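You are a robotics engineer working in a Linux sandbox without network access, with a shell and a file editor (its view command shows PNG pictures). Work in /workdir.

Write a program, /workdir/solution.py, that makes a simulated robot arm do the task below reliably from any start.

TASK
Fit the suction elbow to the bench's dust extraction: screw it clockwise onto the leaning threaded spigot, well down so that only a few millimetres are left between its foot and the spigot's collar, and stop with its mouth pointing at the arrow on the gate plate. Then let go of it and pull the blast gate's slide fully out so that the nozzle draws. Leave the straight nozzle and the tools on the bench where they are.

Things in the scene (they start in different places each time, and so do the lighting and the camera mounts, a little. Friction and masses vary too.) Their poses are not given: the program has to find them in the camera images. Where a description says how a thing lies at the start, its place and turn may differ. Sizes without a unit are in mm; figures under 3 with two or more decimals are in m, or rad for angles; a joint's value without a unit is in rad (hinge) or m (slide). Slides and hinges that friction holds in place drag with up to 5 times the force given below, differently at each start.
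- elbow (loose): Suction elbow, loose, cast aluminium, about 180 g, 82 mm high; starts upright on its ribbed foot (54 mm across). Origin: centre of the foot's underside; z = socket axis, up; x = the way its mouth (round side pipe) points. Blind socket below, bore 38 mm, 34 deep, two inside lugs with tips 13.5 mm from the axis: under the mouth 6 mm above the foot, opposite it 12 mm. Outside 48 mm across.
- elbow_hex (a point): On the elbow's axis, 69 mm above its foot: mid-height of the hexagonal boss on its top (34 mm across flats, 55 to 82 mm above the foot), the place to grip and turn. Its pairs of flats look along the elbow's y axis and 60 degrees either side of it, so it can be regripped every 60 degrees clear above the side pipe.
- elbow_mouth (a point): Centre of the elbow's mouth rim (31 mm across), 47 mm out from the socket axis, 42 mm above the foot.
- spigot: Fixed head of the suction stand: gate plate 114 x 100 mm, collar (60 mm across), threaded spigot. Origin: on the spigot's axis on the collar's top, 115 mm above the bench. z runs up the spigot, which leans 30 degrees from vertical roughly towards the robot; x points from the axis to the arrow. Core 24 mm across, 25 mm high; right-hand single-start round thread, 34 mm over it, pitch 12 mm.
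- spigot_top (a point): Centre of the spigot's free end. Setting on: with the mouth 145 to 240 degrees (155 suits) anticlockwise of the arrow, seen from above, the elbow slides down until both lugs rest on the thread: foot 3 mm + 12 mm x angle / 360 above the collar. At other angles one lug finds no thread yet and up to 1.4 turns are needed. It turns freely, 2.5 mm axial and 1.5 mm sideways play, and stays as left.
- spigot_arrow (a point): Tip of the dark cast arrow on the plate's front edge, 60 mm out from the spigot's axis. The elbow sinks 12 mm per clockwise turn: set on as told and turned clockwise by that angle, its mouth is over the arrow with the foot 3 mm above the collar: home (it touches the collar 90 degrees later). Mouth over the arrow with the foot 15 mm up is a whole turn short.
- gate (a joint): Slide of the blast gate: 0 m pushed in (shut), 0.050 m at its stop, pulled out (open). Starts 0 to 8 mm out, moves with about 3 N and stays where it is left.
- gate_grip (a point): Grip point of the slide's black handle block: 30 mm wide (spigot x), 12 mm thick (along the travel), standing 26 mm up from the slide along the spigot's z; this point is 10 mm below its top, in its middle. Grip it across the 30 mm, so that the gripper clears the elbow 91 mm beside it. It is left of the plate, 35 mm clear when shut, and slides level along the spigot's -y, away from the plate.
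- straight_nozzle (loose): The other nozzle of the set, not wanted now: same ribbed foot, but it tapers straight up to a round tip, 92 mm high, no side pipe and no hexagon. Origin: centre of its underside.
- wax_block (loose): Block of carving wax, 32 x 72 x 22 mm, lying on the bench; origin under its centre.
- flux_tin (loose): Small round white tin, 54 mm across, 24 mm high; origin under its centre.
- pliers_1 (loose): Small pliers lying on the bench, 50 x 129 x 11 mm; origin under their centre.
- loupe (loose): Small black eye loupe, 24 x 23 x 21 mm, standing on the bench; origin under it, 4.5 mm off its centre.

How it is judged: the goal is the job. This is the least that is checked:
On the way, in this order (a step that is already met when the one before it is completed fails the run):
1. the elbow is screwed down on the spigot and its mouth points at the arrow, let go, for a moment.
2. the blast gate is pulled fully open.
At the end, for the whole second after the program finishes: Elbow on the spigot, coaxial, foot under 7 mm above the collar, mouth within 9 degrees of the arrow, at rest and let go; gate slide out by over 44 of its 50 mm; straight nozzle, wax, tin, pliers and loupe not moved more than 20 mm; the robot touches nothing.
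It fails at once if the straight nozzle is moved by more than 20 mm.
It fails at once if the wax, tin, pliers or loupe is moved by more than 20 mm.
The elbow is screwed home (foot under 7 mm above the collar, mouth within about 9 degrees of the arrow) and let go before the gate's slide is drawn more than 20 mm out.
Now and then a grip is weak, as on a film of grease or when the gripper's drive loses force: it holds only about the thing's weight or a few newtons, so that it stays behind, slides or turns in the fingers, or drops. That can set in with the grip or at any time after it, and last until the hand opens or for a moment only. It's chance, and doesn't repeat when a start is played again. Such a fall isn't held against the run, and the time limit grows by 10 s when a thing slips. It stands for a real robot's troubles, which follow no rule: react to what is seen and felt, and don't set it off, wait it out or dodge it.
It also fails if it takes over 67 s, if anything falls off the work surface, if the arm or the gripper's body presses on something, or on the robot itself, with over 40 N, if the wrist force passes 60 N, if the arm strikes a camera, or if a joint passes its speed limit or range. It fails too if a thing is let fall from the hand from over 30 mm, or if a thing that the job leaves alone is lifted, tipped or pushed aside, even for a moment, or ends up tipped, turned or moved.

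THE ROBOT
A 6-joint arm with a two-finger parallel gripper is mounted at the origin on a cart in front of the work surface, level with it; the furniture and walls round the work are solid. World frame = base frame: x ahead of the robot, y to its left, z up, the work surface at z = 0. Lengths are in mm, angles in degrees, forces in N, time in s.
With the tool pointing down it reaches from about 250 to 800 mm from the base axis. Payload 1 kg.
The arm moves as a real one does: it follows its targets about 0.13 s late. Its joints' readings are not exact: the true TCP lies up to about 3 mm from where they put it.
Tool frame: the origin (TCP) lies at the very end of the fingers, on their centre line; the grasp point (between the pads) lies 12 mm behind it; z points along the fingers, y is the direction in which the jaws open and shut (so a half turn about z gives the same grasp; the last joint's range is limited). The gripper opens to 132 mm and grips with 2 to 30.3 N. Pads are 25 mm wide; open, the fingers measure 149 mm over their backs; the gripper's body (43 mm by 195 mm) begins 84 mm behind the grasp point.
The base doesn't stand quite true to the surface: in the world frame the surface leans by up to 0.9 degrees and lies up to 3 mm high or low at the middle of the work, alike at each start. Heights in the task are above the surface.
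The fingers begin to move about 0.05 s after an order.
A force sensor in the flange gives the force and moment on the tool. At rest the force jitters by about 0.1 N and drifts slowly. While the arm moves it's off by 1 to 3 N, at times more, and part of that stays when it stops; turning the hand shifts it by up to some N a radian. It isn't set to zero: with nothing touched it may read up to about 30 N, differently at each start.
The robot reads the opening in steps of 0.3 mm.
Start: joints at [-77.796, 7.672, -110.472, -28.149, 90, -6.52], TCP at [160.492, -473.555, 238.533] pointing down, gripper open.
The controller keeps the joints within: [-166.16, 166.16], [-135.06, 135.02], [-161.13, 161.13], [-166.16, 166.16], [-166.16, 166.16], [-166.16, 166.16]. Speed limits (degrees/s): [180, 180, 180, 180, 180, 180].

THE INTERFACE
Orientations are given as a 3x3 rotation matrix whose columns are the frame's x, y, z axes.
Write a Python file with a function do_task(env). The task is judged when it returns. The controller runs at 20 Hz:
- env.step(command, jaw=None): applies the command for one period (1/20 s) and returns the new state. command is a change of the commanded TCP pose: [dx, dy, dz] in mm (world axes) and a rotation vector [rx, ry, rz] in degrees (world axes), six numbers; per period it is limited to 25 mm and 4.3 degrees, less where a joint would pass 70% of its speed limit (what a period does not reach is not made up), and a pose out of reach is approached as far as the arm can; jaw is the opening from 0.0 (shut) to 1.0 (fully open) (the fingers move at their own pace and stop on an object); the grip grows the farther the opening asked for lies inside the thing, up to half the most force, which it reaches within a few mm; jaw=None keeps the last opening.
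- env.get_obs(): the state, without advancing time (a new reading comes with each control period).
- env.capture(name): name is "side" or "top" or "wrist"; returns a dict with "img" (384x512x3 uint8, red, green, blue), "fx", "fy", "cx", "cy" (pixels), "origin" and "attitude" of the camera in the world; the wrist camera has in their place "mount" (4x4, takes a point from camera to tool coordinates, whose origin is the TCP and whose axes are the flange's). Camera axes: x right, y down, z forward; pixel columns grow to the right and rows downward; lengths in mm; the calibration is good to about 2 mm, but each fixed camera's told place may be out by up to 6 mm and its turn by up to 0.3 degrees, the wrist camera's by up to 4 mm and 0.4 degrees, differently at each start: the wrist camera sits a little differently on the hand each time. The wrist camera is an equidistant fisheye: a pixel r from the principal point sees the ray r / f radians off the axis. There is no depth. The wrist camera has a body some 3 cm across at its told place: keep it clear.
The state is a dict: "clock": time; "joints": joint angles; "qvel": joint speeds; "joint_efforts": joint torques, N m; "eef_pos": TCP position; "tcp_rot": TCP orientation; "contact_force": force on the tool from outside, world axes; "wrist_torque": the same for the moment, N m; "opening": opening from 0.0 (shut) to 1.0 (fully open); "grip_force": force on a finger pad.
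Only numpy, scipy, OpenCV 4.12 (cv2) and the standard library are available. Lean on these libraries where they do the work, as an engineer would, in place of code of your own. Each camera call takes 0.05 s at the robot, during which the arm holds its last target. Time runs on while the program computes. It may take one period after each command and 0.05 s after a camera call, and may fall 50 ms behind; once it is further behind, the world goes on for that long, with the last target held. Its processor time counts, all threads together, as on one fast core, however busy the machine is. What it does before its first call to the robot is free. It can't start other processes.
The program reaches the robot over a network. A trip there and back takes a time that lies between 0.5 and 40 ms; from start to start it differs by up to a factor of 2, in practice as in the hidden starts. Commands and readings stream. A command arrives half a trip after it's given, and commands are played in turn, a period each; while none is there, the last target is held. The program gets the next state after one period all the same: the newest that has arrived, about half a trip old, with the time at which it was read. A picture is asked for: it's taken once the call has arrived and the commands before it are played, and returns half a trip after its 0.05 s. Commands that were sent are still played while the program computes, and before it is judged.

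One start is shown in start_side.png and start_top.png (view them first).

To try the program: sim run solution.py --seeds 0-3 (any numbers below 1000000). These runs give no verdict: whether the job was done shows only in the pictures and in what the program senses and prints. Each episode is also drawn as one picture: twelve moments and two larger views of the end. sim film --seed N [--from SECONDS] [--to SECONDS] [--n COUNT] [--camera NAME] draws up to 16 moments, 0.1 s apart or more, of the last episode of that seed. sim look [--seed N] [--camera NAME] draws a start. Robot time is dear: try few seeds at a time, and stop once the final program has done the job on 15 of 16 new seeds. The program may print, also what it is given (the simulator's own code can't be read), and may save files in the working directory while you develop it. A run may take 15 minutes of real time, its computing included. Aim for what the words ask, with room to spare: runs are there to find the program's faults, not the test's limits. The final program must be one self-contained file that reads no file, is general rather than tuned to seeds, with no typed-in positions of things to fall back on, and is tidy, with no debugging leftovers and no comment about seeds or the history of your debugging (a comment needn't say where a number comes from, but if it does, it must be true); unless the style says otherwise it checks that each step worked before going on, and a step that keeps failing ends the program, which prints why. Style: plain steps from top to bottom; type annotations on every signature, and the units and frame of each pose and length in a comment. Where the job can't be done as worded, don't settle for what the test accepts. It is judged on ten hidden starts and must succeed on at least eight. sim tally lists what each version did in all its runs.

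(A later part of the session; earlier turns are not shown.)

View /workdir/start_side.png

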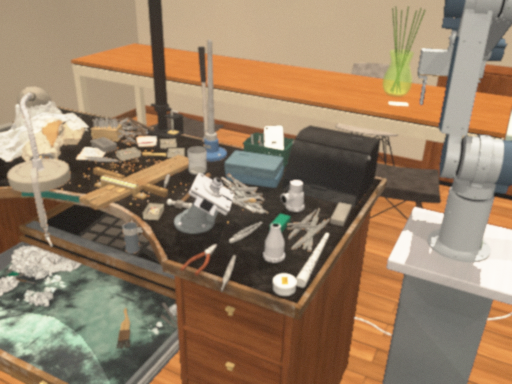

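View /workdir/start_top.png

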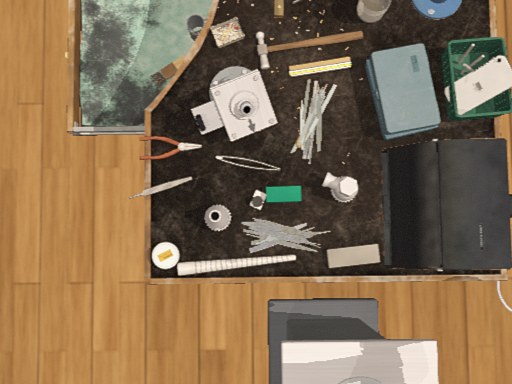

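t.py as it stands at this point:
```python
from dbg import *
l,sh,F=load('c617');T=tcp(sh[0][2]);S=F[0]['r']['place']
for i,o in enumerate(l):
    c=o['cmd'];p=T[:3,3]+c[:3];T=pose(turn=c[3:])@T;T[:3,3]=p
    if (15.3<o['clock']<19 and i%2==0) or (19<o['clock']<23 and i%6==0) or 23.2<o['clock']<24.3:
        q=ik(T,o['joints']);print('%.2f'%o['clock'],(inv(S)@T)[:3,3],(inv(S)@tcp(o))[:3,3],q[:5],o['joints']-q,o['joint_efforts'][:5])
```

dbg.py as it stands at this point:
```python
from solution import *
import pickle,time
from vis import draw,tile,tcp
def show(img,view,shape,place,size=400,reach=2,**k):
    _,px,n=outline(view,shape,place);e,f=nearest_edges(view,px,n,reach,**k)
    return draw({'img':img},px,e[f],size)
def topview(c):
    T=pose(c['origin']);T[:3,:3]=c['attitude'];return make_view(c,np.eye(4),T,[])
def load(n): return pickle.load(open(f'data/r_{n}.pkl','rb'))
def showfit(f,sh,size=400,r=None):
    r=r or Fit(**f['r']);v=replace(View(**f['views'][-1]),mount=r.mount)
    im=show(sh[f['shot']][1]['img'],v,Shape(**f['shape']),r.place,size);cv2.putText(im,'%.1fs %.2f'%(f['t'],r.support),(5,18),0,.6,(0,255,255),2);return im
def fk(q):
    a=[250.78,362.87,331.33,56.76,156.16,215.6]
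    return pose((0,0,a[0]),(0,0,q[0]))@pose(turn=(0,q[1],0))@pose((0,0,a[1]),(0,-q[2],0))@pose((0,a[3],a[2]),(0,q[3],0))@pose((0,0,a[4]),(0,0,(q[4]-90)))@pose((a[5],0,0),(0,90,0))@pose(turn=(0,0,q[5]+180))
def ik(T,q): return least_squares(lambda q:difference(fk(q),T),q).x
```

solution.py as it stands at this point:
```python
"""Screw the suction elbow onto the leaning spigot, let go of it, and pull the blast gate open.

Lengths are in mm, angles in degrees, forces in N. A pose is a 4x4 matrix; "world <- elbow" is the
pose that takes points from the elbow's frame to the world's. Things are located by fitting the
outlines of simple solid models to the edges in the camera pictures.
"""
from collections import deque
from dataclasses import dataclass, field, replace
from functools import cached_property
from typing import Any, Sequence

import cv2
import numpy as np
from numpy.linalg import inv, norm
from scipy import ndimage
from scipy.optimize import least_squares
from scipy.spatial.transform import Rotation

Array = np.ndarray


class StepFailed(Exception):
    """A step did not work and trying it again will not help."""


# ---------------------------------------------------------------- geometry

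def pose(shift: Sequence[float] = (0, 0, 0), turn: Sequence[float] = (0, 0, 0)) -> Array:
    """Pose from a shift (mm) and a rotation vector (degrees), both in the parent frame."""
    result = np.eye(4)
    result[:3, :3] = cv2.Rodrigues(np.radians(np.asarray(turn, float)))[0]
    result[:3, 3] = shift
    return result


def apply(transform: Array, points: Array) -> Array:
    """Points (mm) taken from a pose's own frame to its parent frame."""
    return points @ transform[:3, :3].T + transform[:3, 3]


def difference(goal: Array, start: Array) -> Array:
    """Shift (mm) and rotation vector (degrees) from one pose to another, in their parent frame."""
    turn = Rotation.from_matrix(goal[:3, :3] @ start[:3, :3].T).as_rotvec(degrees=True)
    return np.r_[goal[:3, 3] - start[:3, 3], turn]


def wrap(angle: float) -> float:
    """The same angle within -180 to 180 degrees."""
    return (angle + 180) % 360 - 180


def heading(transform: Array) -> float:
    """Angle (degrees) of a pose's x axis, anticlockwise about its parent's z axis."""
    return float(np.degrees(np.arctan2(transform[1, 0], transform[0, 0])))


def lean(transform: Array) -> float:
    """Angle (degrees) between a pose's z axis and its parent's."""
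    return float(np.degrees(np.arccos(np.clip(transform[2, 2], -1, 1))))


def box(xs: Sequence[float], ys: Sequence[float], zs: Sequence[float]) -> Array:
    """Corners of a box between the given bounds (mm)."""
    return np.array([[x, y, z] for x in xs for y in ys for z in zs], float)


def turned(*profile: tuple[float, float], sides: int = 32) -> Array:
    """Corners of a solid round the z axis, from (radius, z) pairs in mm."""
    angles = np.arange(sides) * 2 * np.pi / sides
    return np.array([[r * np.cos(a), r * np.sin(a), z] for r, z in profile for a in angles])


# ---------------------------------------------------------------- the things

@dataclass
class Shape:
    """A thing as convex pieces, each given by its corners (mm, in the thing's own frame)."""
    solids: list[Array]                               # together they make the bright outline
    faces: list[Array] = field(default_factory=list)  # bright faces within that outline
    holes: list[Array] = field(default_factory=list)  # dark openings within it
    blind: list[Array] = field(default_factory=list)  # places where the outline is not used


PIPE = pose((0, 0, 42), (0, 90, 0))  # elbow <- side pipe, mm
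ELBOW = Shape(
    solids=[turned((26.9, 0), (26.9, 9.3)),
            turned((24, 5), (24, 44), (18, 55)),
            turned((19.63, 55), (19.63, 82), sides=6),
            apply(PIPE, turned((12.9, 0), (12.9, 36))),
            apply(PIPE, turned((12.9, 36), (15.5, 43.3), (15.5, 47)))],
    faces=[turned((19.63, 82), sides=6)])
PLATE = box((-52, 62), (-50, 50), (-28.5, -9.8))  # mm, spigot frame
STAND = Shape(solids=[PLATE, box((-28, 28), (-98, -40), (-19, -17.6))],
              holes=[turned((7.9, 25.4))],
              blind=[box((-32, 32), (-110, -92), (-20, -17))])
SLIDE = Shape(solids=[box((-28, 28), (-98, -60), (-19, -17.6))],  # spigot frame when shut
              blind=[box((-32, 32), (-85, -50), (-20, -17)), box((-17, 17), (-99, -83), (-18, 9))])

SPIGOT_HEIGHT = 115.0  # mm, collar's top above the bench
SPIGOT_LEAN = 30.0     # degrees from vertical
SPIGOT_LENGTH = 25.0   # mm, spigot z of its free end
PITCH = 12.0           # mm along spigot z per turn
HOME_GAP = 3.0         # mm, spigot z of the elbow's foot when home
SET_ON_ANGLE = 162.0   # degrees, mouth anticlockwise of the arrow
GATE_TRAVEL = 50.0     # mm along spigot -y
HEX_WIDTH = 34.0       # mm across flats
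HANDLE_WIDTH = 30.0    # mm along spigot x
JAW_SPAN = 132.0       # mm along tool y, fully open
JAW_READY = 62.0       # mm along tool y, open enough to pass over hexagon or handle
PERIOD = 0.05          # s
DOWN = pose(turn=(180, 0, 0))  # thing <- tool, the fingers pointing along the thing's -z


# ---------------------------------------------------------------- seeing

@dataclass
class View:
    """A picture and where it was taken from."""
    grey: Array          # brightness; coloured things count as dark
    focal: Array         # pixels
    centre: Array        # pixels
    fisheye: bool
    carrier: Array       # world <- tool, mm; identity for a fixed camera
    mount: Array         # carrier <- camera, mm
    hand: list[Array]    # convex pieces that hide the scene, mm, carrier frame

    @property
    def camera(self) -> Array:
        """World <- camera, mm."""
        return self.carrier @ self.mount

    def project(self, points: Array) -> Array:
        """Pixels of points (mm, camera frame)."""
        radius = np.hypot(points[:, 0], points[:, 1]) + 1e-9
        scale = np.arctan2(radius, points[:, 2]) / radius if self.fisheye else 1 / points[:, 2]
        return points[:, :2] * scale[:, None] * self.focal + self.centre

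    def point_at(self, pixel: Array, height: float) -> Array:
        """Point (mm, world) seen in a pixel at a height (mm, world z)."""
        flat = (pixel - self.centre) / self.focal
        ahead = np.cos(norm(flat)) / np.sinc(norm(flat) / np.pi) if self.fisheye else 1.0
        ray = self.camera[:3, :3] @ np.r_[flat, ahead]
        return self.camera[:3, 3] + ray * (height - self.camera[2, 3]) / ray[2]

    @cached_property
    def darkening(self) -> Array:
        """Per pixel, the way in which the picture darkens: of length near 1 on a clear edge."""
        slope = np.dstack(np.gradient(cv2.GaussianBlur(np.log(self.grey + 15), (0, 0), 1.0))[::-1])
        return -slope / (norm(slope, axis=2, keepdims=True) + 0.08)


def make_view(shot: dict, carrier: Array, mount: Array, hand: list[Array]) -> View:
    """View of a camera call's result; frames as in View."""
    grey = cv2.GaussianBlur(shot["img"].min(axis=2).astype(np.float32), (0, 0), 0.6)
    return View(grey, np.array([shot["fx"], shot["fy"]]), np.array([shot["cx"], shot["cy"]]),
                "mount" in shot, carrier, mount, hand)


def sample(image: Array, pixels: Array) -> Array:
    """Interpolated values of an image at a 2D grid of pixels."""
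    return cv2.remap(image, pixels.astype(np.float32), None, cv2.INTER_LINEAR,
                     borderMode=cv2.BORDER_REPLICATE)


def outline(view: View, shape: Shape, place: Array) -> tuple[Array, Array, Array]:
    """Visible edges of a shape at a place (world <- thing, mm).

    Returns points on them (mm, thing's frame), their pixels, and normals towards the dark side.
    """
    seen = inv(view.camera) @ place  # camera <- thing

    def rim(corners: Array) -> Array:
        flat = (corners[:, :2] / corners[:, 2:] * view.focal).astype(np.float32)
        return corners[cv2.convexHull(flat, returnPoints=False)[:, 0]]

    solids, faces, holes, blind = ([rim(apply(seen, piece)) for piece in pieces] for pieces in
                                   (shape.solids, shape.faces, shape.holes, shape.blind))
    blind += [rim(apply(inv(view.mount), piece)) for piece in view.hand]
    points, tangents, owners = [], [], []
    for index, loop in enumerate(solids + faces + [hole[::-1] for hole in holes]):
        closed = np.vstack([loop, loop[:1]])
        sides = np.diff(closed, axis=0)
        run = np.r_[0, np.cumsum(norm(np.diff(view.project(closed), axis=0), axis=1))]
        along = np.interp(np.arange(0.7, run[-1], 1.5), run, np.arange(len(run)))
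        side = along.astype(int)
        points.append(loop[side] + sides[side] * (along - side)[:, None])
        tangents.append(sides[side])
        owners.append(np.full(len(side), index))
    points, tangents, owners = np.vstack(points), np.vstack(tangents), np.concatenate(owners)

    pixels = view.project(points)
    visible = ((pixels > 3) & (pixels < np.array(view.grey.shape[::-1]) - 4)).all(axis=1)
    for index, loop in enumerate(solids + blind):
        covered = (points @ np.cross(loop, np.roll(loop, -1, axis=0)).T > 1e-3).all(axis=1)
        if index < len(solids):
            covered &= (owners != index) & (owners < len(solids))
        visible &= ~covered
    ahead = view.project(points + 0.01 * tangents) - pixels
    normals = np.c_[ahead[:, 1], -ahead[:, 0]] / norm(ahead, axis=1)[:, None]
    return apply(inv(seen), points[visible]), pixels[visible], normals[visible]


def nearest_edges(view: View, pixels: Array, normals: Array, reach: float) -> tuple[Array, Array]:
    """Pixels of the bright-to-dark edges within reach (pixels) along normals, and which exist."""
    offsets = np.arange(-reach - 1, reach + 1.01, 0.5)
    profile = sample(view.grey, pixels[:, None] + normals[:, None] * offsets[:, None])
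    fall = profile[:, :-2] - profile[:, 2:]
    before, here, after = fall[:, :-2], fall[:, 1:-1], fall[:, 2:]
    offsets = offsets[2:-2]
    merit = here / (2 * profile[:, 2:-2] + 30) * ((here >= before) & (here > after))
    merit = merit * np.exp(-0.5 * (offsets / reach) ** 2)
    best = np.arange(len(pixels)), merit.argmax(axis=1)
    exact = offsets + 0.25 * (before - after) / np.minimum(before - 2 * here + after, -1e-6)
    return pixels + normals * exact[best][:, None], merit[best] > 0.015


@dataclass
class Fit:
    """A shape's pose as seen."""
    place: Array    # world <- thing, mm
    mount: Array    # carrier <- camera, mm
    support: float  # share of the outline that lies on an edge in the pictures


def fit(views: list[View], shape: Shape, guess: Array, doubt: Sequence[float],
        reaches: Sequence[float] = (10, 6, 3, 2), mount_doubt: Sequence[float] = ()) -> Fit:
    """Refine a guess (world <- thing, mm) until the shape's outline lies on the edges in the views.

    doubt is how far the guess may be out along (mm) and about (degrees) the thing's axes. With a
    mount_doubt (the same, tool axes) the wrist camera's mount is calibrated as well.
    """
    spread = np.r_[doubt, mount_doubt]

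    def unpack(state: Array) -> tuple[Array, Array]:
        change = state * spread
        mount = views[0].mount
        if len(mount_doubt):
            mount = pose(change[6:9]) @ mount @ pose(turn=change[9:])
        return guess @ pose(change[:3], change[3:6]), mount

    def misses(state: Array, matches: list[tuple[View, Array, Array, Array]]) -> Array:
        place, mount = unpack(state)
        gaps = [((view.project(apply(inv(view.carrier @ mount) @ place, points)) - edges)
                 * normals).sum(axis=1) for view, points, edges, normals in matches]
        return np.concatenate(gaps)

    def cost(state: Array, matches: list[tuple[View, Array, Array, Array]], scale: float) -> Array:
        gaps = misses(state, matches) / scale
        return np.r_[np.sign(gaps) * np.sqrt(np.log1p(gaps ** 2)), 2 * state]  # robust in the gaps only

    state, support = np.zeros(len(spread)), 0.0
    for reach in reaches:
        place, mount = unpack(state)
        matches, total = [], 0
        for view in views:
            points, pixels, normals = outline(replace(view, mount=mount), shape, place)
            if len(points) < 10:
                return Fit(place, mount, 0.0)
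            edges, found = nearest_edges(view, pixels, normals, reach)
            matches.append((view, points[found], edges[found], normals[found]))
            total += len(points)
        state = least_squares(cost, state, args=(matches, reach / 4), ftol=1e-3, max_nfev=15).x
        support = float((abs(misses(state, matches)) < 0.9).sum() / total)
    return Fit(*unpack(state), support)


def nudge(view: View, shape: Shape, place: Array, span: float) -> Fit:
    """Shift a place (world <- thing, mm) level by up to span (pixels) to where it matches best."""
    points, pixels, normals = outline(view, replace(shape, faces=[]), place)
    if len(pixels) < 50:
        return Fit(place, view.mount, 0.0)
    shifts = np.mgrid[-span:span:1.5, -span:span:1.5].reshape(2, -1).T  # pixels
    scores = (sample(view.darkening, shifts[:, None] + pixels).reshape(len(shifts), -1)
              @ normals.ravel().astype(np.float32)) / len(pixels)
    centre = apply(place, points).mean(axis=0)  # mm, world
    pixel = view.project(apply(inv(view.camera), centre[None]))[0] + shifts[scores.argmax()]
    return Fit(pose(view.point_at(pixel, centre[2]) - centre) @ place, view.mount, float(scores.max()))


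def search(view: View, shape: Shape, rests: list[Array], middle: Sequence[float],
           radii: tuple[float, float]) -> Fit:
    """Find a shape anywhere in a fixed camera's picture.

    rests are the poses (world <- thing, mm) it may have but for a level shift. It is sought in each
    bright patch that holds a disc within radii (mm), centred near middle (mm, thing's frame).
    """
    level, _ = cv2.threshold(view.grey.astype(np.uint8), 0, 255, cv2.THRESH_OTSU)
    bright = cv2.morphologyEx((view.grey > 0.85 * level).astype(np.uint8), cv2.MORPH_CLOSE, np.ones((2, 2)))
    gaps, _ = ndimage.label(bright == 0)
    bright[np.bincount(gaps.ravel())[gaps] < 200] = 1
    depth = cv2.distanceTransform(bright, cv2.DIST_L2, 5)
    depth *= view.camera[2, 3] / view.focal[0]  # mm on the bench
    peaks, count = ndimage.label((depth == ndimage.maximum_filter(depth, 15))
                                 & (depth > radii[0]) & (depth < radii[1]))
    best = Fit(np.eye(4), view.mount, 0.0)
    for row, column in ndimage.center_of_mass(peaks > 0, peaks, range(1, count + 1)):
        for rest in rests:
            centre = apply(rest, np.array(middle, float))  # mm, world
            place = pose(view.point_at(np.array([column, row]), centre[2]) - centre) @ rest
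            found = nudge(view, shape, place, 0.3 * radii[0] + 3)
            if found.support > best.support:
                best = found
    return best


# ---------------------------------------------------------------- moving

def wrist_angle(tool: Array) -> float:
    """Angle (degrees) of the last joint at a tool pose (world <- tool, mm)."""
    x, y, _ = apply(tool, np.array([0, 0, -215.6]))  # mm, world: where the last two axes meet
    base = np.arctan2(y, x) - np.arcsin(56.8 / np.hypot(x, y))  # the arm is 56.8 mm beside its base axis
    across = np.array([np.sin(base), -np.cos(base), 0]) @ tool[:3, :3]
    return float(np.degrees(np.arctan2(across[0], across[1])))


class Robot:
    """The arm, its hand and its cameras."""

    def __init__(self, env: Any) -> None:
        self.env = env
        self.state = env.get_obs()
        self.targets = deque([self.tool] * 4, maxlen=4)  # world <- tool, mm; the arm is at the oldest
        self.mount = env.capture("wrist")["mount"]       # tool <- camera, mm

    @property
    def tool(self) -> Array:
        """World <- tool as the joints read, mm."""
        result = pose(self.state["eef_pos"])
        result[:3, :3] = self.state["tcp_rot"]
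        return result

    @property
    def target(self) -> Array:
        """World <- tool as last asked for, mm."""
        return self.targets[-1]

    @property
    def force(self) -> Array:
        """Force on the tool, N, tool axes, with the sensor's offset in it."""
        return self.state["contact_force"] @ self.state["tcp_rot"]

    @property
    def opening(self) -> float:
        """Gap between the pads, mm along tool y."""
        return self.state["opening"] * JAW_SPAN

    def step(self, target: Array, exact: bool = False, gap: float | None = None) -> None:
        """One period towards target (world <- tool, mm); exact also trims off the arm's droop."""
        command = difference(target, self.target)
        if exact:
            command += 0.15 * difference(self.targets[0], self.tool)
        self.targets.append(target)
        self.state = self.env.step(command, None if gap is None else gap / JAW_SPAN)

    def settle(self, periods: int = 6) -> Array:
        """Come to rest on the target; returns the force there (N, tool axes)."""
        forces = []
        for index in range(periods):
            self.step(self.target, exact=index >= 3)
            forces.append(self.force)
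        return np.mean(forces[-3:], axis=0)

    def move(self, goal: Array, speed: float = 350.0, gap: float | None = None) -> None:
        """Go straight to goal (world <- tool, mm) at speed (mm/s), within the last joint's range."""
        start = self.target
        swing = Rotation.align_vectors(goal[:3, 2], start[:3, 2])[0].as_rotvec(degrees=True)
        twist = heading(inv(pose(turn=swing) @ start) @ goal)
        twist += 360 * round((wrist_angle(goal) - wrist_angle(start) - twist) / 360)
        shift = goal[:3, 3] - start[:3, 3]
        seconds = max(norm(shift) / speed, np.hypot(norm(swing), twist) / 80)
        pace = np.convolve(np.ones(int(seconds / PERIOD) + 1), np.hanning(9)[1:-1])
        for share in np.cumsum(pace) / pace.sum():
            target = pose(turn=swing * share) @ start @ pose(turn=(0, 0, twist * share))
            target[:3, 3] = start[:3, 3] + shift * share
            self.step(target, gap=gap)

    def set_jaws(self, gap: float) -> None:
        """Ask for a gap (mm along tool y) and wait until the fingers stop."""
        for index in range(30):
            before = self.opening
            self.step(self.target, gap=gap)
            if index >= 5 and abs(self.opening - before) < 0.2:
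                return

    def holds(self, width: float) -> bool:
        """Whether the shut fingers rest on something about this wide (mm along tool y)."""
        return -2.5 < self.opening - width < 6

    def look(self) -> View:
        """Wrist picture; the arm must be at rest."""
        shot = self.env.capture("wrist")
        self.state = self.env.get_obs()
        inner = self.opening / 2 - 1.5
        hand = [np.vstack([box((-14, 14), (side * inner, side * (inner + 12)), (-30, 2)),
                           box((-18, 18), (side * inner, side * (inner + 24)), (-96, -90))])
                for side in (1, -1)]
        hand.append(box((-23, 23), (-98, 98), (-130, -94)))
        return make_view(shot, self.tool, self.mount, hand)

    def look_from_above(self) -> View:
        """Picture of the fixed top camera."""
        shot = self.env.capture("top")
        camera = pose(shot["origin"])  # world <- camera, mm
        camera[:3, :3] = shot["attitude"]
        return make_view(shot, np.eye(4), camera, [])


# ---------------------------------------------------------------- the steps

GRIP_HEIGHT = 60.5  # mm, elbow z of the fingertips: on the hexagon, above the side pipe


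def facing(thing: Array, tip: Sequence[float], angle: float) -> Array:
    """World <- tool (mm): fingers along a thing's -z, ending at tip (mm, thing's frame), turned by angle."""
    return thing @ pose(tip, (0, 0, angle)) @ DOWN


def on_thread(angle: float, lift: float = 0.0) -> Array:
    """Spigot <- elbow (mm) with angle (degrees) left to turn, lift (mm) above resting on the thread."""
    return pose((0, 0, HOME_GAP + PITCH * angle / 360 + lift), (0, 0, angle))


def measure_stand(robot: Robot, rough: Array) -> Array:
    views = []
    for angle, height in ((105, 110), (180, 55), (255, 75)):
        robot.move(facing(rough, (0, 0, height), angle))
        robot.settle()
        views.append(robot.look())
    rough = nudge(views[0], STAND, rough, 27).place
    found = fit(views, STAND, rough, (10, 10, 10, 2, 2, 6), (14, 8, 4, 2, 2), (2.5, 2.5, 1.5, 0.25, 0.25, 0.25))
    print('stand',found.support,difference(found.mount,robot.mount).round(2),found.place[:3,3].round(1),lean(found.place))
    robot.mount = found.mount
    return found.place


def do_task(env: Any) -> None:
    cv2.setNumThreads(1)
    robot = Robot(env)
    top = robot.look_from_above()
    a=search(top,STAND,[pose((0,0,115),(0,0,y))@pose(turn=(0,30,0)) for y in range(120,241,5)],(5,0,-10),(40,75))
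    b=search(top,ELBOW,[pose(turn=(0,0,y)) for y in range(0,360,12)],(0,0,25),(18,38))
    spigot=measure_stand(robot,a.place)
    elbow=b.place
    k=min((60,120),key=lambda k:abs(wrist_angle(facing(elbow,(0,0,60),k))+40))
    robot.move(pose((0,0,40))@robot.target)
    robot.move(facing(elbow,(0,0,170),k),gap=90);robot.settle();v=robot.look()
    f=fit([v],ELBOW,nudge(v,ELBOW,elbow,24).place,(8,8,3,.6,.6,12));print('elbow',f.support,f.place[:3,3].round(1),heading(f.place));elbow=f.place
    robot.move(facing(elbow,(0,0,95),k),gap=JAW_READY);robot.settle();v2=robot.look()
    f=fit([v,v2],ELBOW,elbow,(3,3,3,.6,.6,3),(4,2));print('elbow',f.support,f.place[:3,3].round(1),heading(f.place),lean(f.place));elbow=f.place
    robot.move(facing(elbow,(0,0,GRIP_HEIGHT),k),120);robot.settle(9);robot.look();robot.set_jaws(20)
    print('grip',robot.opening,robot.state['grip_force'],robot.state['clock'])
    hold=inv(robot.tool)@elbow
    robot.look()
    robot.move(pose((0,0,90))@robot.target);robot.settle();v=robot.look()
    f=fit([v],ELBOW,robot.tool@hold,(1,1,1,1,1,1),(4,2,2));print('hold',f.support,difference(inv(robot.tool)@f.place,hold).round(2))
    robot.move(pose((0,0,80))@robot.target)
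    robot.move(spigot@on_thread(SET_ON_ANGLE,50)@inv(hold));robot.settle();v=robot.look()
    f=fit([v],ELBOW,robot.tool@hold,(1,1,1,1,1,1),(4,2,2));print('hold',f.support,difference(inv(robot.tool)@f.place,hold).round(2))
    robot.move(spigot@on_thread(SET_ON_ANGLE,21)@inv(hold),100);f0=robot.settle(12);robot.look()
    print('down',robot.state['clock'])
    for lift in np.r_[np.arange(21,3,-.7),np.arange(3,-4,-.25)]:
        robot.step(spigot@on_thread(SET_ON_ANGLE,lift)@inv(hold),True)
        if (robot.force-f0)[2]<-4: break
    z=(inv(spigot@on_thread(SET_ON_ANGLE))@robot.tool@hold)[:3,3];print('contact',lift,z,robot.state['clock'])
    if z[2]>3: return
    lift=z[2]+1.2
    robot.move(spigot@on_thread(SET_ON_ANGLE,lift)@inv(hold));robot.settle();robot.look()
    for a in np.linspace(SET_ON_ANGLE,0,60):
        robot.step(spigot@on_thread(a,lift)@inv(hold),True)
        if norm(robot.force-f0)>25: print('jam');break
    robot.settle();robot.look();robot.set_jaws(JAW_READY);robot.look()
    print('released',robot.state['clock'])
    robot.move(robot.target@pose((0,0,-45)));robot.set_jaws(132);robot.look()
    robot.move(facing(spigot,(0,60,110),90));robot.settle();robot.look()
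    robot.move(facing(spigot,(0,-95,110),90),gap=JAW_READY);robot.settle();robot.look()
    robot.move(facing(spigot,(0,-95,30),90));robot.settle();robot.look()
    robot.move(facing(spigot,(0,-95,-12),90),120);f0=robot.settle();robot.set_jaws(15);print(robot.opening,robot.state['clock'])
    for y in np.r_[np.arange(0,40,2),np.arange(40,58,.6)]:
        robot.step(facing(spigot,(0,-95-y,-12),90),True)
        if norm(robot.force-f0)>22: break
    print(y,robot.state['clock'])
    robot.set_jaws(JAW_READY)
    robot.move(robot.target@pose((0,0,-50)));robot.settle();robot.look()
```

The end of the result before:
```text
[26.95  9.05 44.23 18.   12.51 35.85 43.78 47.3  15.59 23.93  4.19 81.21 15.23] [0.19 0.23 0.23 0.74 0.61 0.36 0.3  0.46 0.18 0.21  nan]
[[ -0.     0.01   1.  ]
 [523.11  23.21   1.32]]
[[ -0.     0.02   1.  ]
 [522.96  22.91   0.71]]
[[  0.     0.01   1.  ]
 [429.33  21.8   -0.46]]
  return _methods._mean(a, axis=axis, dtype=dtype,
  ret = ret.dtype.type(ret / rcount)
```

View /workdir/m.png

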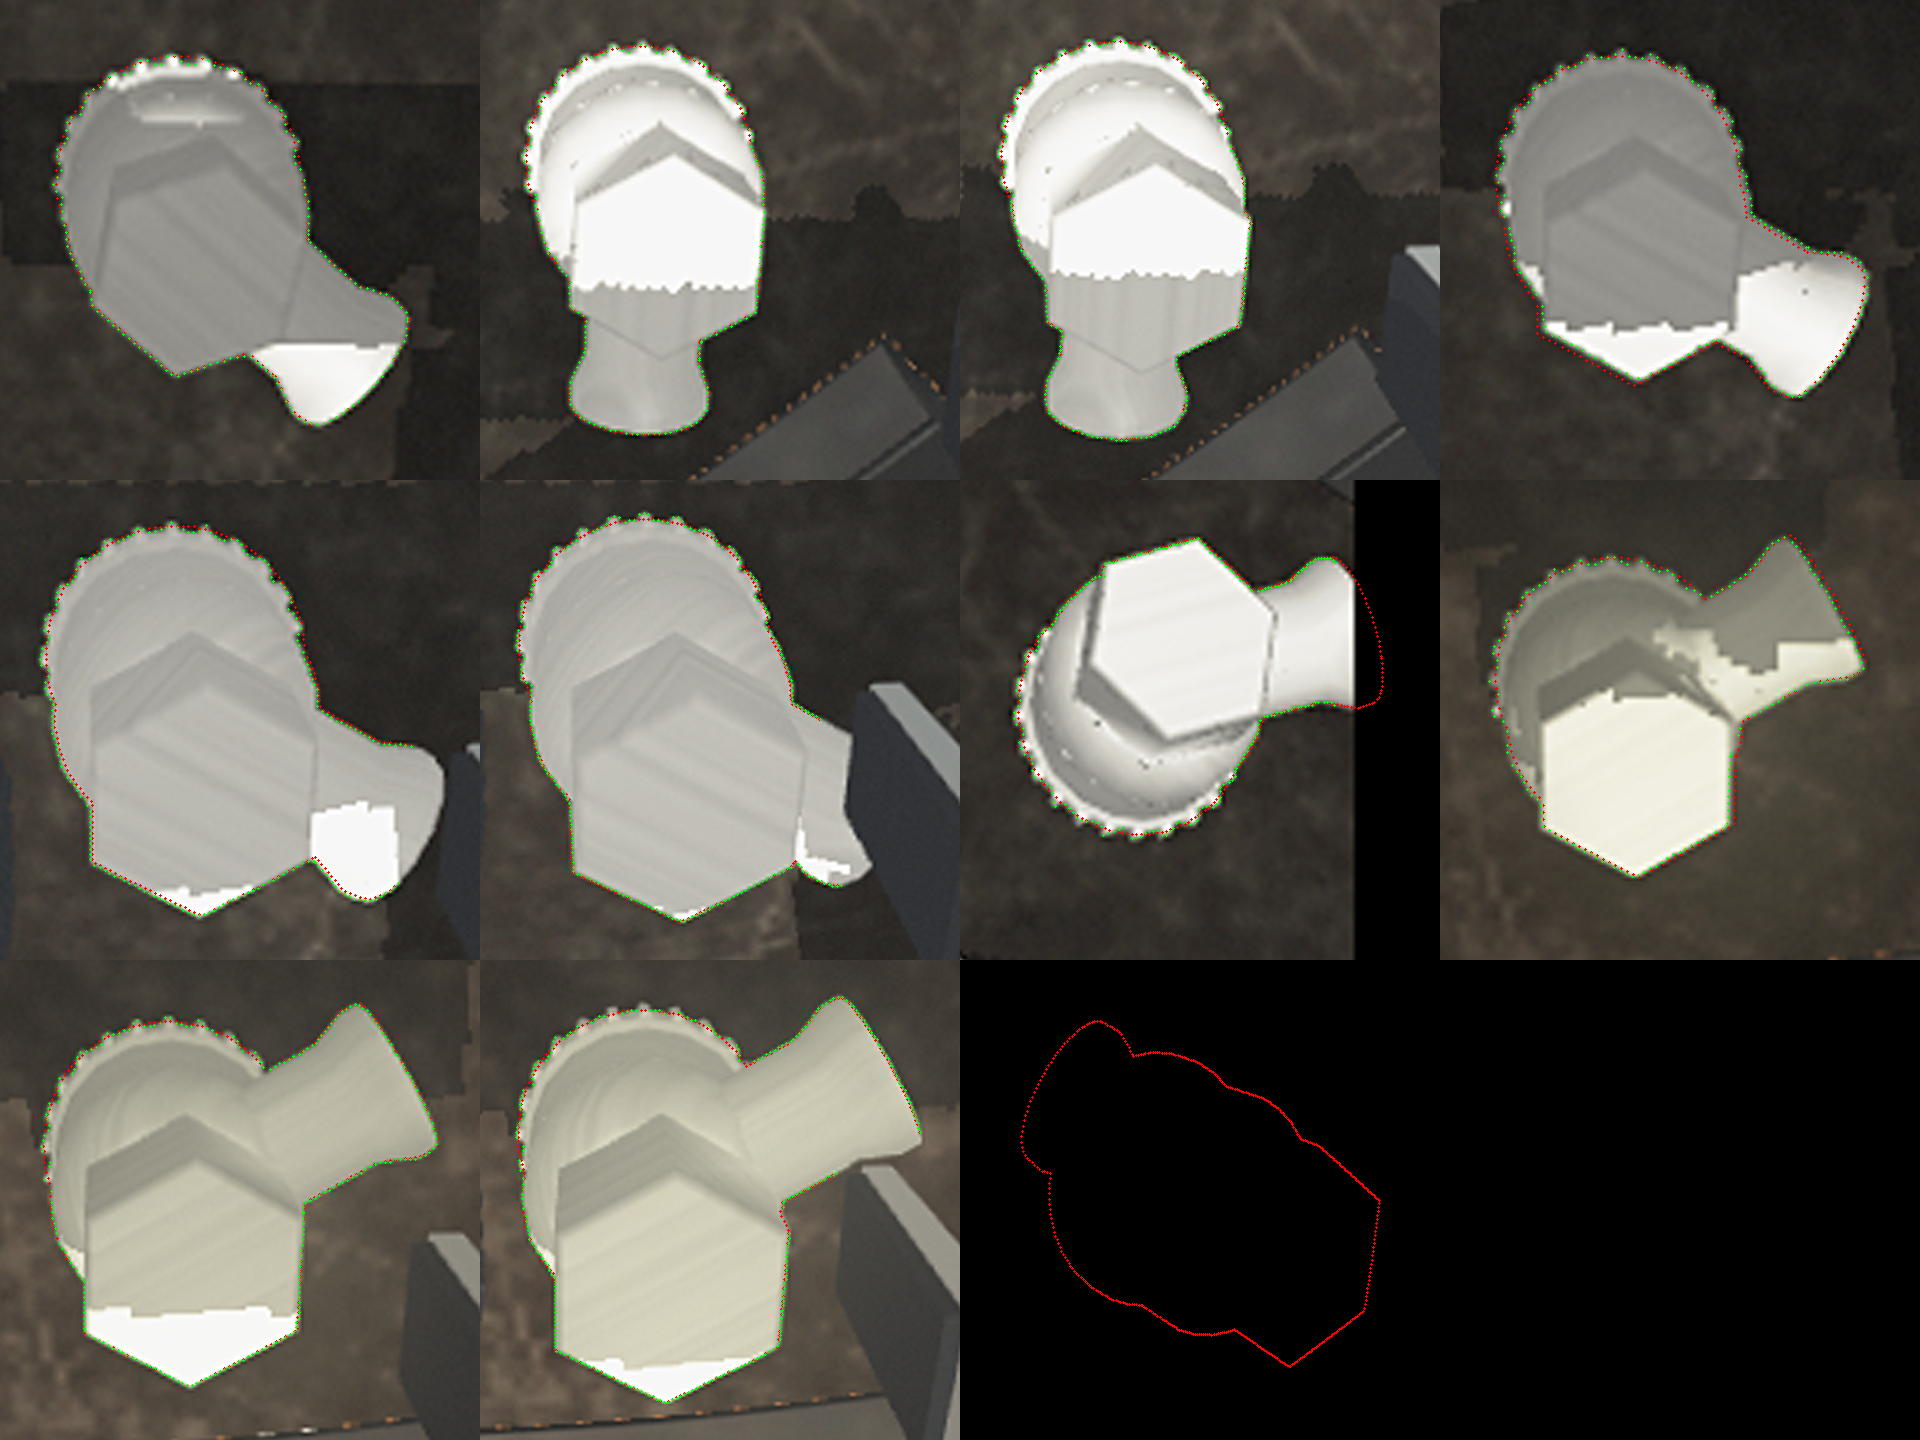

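```bash
cd /workdir; python3 - <<'E'
s=open('solution.py').read()
def rep(a,b):
    global s
    assert s.count(a)==1,a
    s=s.replace(a,b)
def sect(a,b,new):
    global s
    i=s.index(a);j=s.index(b,i);s=s[:i]+new+s[j:]
rep("# places where the outline is not used\n","# places where the outline is not used\n    on_dark: bool = True                              # otherwise its edges are faint, and go either way\n")
rep("turned((26.9, 0), (26.9, 9.3))","turned((26, 0), (26.95, 3), (26.95, 9))")
rep("(12.9, 0), (12.9, 36)","(12.6, 0), (12.6, 36)")
rep("(12.9, 36), (15.5, 43.3), (15.5, 47)","(12.6, 36), (15.6, 43.8), (15.3, 47.2)")
rep("PLATE = box","ELBOW_ON_PLATE = replace(ELBOW, on_dark=False)\nPLATE = box")
sect("    @cached_property","def make_view",'''    @cached_property
    def slope(self) -> Array:
        """Per pixel, the relative change of brightness along x and y."""
        return np.dstack(np.gradient(cv2.GaussianBlur(np.log(self.grey + 15), (0, 0), 0.9))[::-1])

    @cached_property
    def darkening(self) -> Array:
        """Per pixel, the way in which the picture darkens: of length near 1 on a clear edge."""
        return -self.slope / (norm(self.slope, axis=2, keepdims=True) + 0.08)

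    @cached_property
    def grain(self) -> Array:
        """Per pixel, the unsigned direction across an edge: of length near 1 even on a faint one."""
        return unsigned(self.slope) / ((self.slope ** 2).sum(axis=2, keepdims=True) + 0.008 ** 2)


def unsigned(vectors: Array) -> Array:
    """2D vectors with their angle doubled, so that opposite ones become alike."""
    x, y = vectors[..., 0], vectors[..., 1]
    return np.stack([x * x - y * y, 2 * x * y], axis=-1)


''')
sect("def nearest_edges","@dataclass\nclass Fit",'''def nearest_edges(view: View, pixels: Array, normals: Array, reach: float,
                  on_dark: bool) -> tuple[Array, Array]:
    """Pixels of the likeliest edges within reach (pixels) along the normals, and which of them exist."""
    offsets = np.arange(-reach - 1, reach + 1.01, 0.5)
    grid = pixels[:, None] + normals[:, None] * offsets[:, None]
    profile = sample(view.grey, grid)
    fall = profile[:, :-2] - profile[:, 2:]
    if not on_dark:
        fall = abs(fall)
    before, here, after = fall[:, :-2], fall[:, 1:-1], fall[:, 2:]
    offsets = offsets[2:-2]
    merit = here / (2 * profile[:, 2:-2] + 30)
    if not on_dark:
        merit = (sample(view.grain, grid[:, 2:-2]) * unsigned(normals)[:, None]).sum(axis=2) - 0.3
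    merit = merit * ((here >= before) & (here > after)) * np.exp(-0.5 * (offsets / reach) ** 2)
    best = np.arange(len(pixels)), merit.argmax(axis=1)
    exact = offsets + 0.25 * (before - after) / np.minimum(before - 2 * here + after, -1e-6)
    return pixels + normals * exact[best][:, None], merit[best] > 0.015


''')
rep("pixels, normals, reach)\n","pixels, normals, reach, shape.on_dark)\n")
rep(", 2 * state]",", 3 * state]")
sect("def nudge","def search",'''def best_match(view: View, shape: Shape, places: list[Array], span: float) -> Fit:
    """The best matching of some places (world <- thing, mm), each shifted level by up to span (pixels)."""
    steps = int(span / 1.5)
    shifts = 1.5 * np.mgrid[-steps:steps + 1, -steps:steps + 1].reshape(2, -1).T  # pixels
    best = Fit(np.eye(4), view.mount, 0.0)
    for place in places:
        points, pixels, normals = outline(view, replace(shape, faces=[]) if shape.on_dark else shape, place)
        if len(pixels) < 50:
            continue
        image, wanted = (view.darkening, normals) if shape.on_dark else (view.grain, unsigned(normals))
        seen = sample(image, shifts[:, None] + pixels).reshape(len(shifts), -1)
        scores = seen @ wanted.ravel().astype(np.float32) / len(pixels)
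        if scores.max() > best.support:
            centre = apply(place, points).mean(axis=0)  # mm, world
            pixel = view.project(apply(inv(view.camera), centre[None]))[0] + shifts[scores.argmax()]
            best = Fit(pose(view.point_at(pixel, centre[2]) - centre) @ place, view.mount, float(scores.max()))
    return best


''')
sect("    best = Fit(np.eye(4), view.mount, 0.0)\n    for row","# ---------------------------------------------------------------- moving",'''    places = []
    for row, column in ndimage.center_of_mass(peaks > 0, peaks, range(1, count + 1)):
        for rest in rests:
            centre = apply(rest, np.array(middle, float))  # mm, world
            places.append(pose(view.point_at(np.array([column, row]), centre[2]) - centre) @ rest)
    return best_match(view, shape, places, 0.3 * radii[0] + 4)


''')
sect("SLIDE = ","SPIGOT_HEIGHT",'''SLIDE = Shape(solids=[box((-28, 28), (-98, -60), (-19, -17.6))],  # mm, spigot frame when shut
              holes=[box((-14.4, 14.4), (-96.4, -85.6), (-15.5, 6.3))],
              blind=[box((-32, 32), (-78, -50), (-20, -17)), box((-18, 18), (-125, -96), (-19, -17))])

''')
open('solution.py','w').write(s)
E
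sed -i 's/nearest_edges(view,px,n,reach,\*\*k)/nearest_edges(view,px,n,reach,shape.on_dark)/' dbg.py
cat >> dbg.py <<'E'
class FakeEnv:
    def __init__(s,shot): s.s=shot
    def capture(s,n): return s.s[1]
    def get_obs(s): return s.s[2]
    def step(s,*a,**k): return s.s[2]
def wview(shot,mount):
    r=Robot(FakeEnv(shot));r.mount=mount;return r.look()
E
cat > t.py <<'E'
from dbg import *
ims=[]
for n in('c617','a7e8'):
    l,sh,F=load(n);S=F[0]['r']['place'];m=F[0]['r']['mount']
    for i in(-10,-9,-8,-7,-5,-4,-3,-2):
        v=wview(sh[i],m);t=time.process_time()
        if i<-6:
            hold=inv(tcp(sh[8][2]))@F[2]['r']['place']
            P=[v.carrier@pose((0,0,-10+d),(0,a,0))@pose((0,0,10))@hold for d in range(-8,17,8) for a in range(-30,31,3)]
        else: P=[S@on_thread(a) for a in range(-90,500,10)]
        b=best_match(v,ELBOW_ON_PLATE,P,8);f=fit([v],ELBOW_ON_PLATE,b.place,(2,2,4,2,2,6),(3,2,2))
        print(i,'%.2fs %.2f %.2f'%(time.process_time()-t,b.support,f.support),difference(inv(S)@b.place,np.eye(4)),difference(inv(v.carrier)@f.place,hold) if i<-6 else difference(inv(S)@f.place,np.eye(4)))
        ims.append(show(sh[i][1]['img'],v,ELBOW_ON_PLATE,f.place,380))
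    for i in(-3,-2,-1):
        v=wview(sh[i],m);b=best_match(v,SLIDE,[S@pose((0,-g,0)) for g in range(0,53,2)],2);f=fit([v],SLIDE,b.place,(1,3,.5,.1,.1,.3),(3,2));print('gate',b.support,f.support,(inv(S)@f.place)[:3,3])
        if i>-3: ims.append(show(sh[i][1]['img'],v,SLIDE,f.place,380))
    for i in(2,3,4):
        v=wview(sh[i],m);b=best_match(v,ELBOW_ON_PLATE,[S@on_thread(a) for a in range(-90,500,10)],8);print('empty',b.support,fit([v],ELBOW_ON_PLATE,b.place,(2,2,4,2,2,6),(3,2,2)).support)
tile(ims,5)
E
python3 t.py
```

View /workdir/m.png

```text
-10 0.13s 0.75 0.79 [ -4.17   5.9   49.08   0.08  -0.02 161.99] [-5.97  1.61  6.88 -0.54 -1.54 -0.52]
-9 0.12s 0.75 0.71 [  2.43  -6.29  29.74  -1.58   4.03 162.07] [ 6.25 -1.12 -1.08  0.74  4.03 -0.25]
-8 0.12s 0.78 0.81 [  3.1   -6.92   8.53  -3.3    7.8  161.61] [ 9.25 -0.32 -2.64  0.05  5.69 -0.15]
-7 0.12s 0.76 0.81 [-2.97  2.8   2.15  2.57  1.56 -0.12] [ 6.6  -0.29 -0.73  0.2   4.62 -0.53]
-5 0.10s 0.56 0.73 [ 3.29  0.14  4.88 -0.   -0.   -0.  ] [ 2.9  -0.71  0.12  0.58  1.01  0.12]
-4 0.09s 0.59 0.70 [ 3.04  3.63  4.71 -0.   -0.   -0.  ] [ 2.65  1.23  0.79  1.4   1.04 -1.14]
-3 0.10s 0.69 0.77 [ 3.56 -1.08  5.05 -0.   -0.   -0.  ] [ 5.08  0.41 -2.59  0.62 -0.64 -0.73]
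-2 0.11s 0.67 0.60 [  1.02  -2.3    7.6   -0.     0.   120.  ] [  1.44  -1.74   8.18  -0.69  -0.63 120.74]
gate 0.767318844795227 0.922077922077922 [ 0.48 -5.67  0.06]
gate 0.7178531289100647 0.8521739130434782 [ 0.45 -4.73  0.17]
gate 0.6999253630638123 0.8482142857142857 [  1.53 -50.05   0.6 ]
empty 0.19367757439613342 0.2774390243902439
empty 0.27910321950912476 0.3806146572104019
empty 0.22263333201408386 0.284037558685446
-10 0.12s 0.75 0.71 [ -0.55   5.03  59.1   -2.43  -3.45 161.99] [-4.22  2.49 -3.37 -1.25 -4.64  0.39]
-9 0.13s 0.76 0.81 [ -2.28   1.85  28.76   0.2   -0.05 162.02] [ 0.04  2.83 -0.67 -1.25  0.12 -1.48]
-8 0.14s 0.72 0.80 [  0.26   4.68   5.93  -2.59  -3.37 161.98] [-5.78  1.94  2.47 -0.45 -2.74 -0.85]
-7 0.13s 0.76 0.70 [ 2.61  4.64  9.75 -0.   -0.01 -0.3 ] [ 5.84  0.65 -7.86  0.02  0.76  1.77]
-5 0.10s 0.39 0.62 [  3.74   5.04   2.43  -0.     0.   -80.  ] [  2.77   3.7   -0.64  -1.76   0.34 -73.69]
-4 0.09s 0.49 0.61 [  3.25   7.77   2.13  -0.     0.   -80.  ] [  1.61   6.69   1.44  -1.91   1.88 -73.7 ]
-3 0.10s 0.55 0.65 [  4.47   4.67   5.18  -0.    -0.   -10.  ] [  4.5    3.65   2.15  -1.75  -0.56 -11.39]
-2 0.12s 0.43 0.41 [ 2.63  2.76  6.48 -0.    0.   60.  ] [ 3.62  3.38  5.76 -0.44 -0.74 58.16]
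gate 0.7200791835784912 0.948051948051948 [ 0.41 -8.16  0.01]
gate 0.6805822253227234 0.8407079646017699 [ 0.74 -8.53  0.48]
gate 0.7425728440284729 0.8715596330275229 [  1.03 -49.4    0.54]
empty 0.38453570008277893 0.3834808259587021
empty 0.32796764373779297 0.3197278911564626
empty 0.20901374518871307 0.2817955112219451
```

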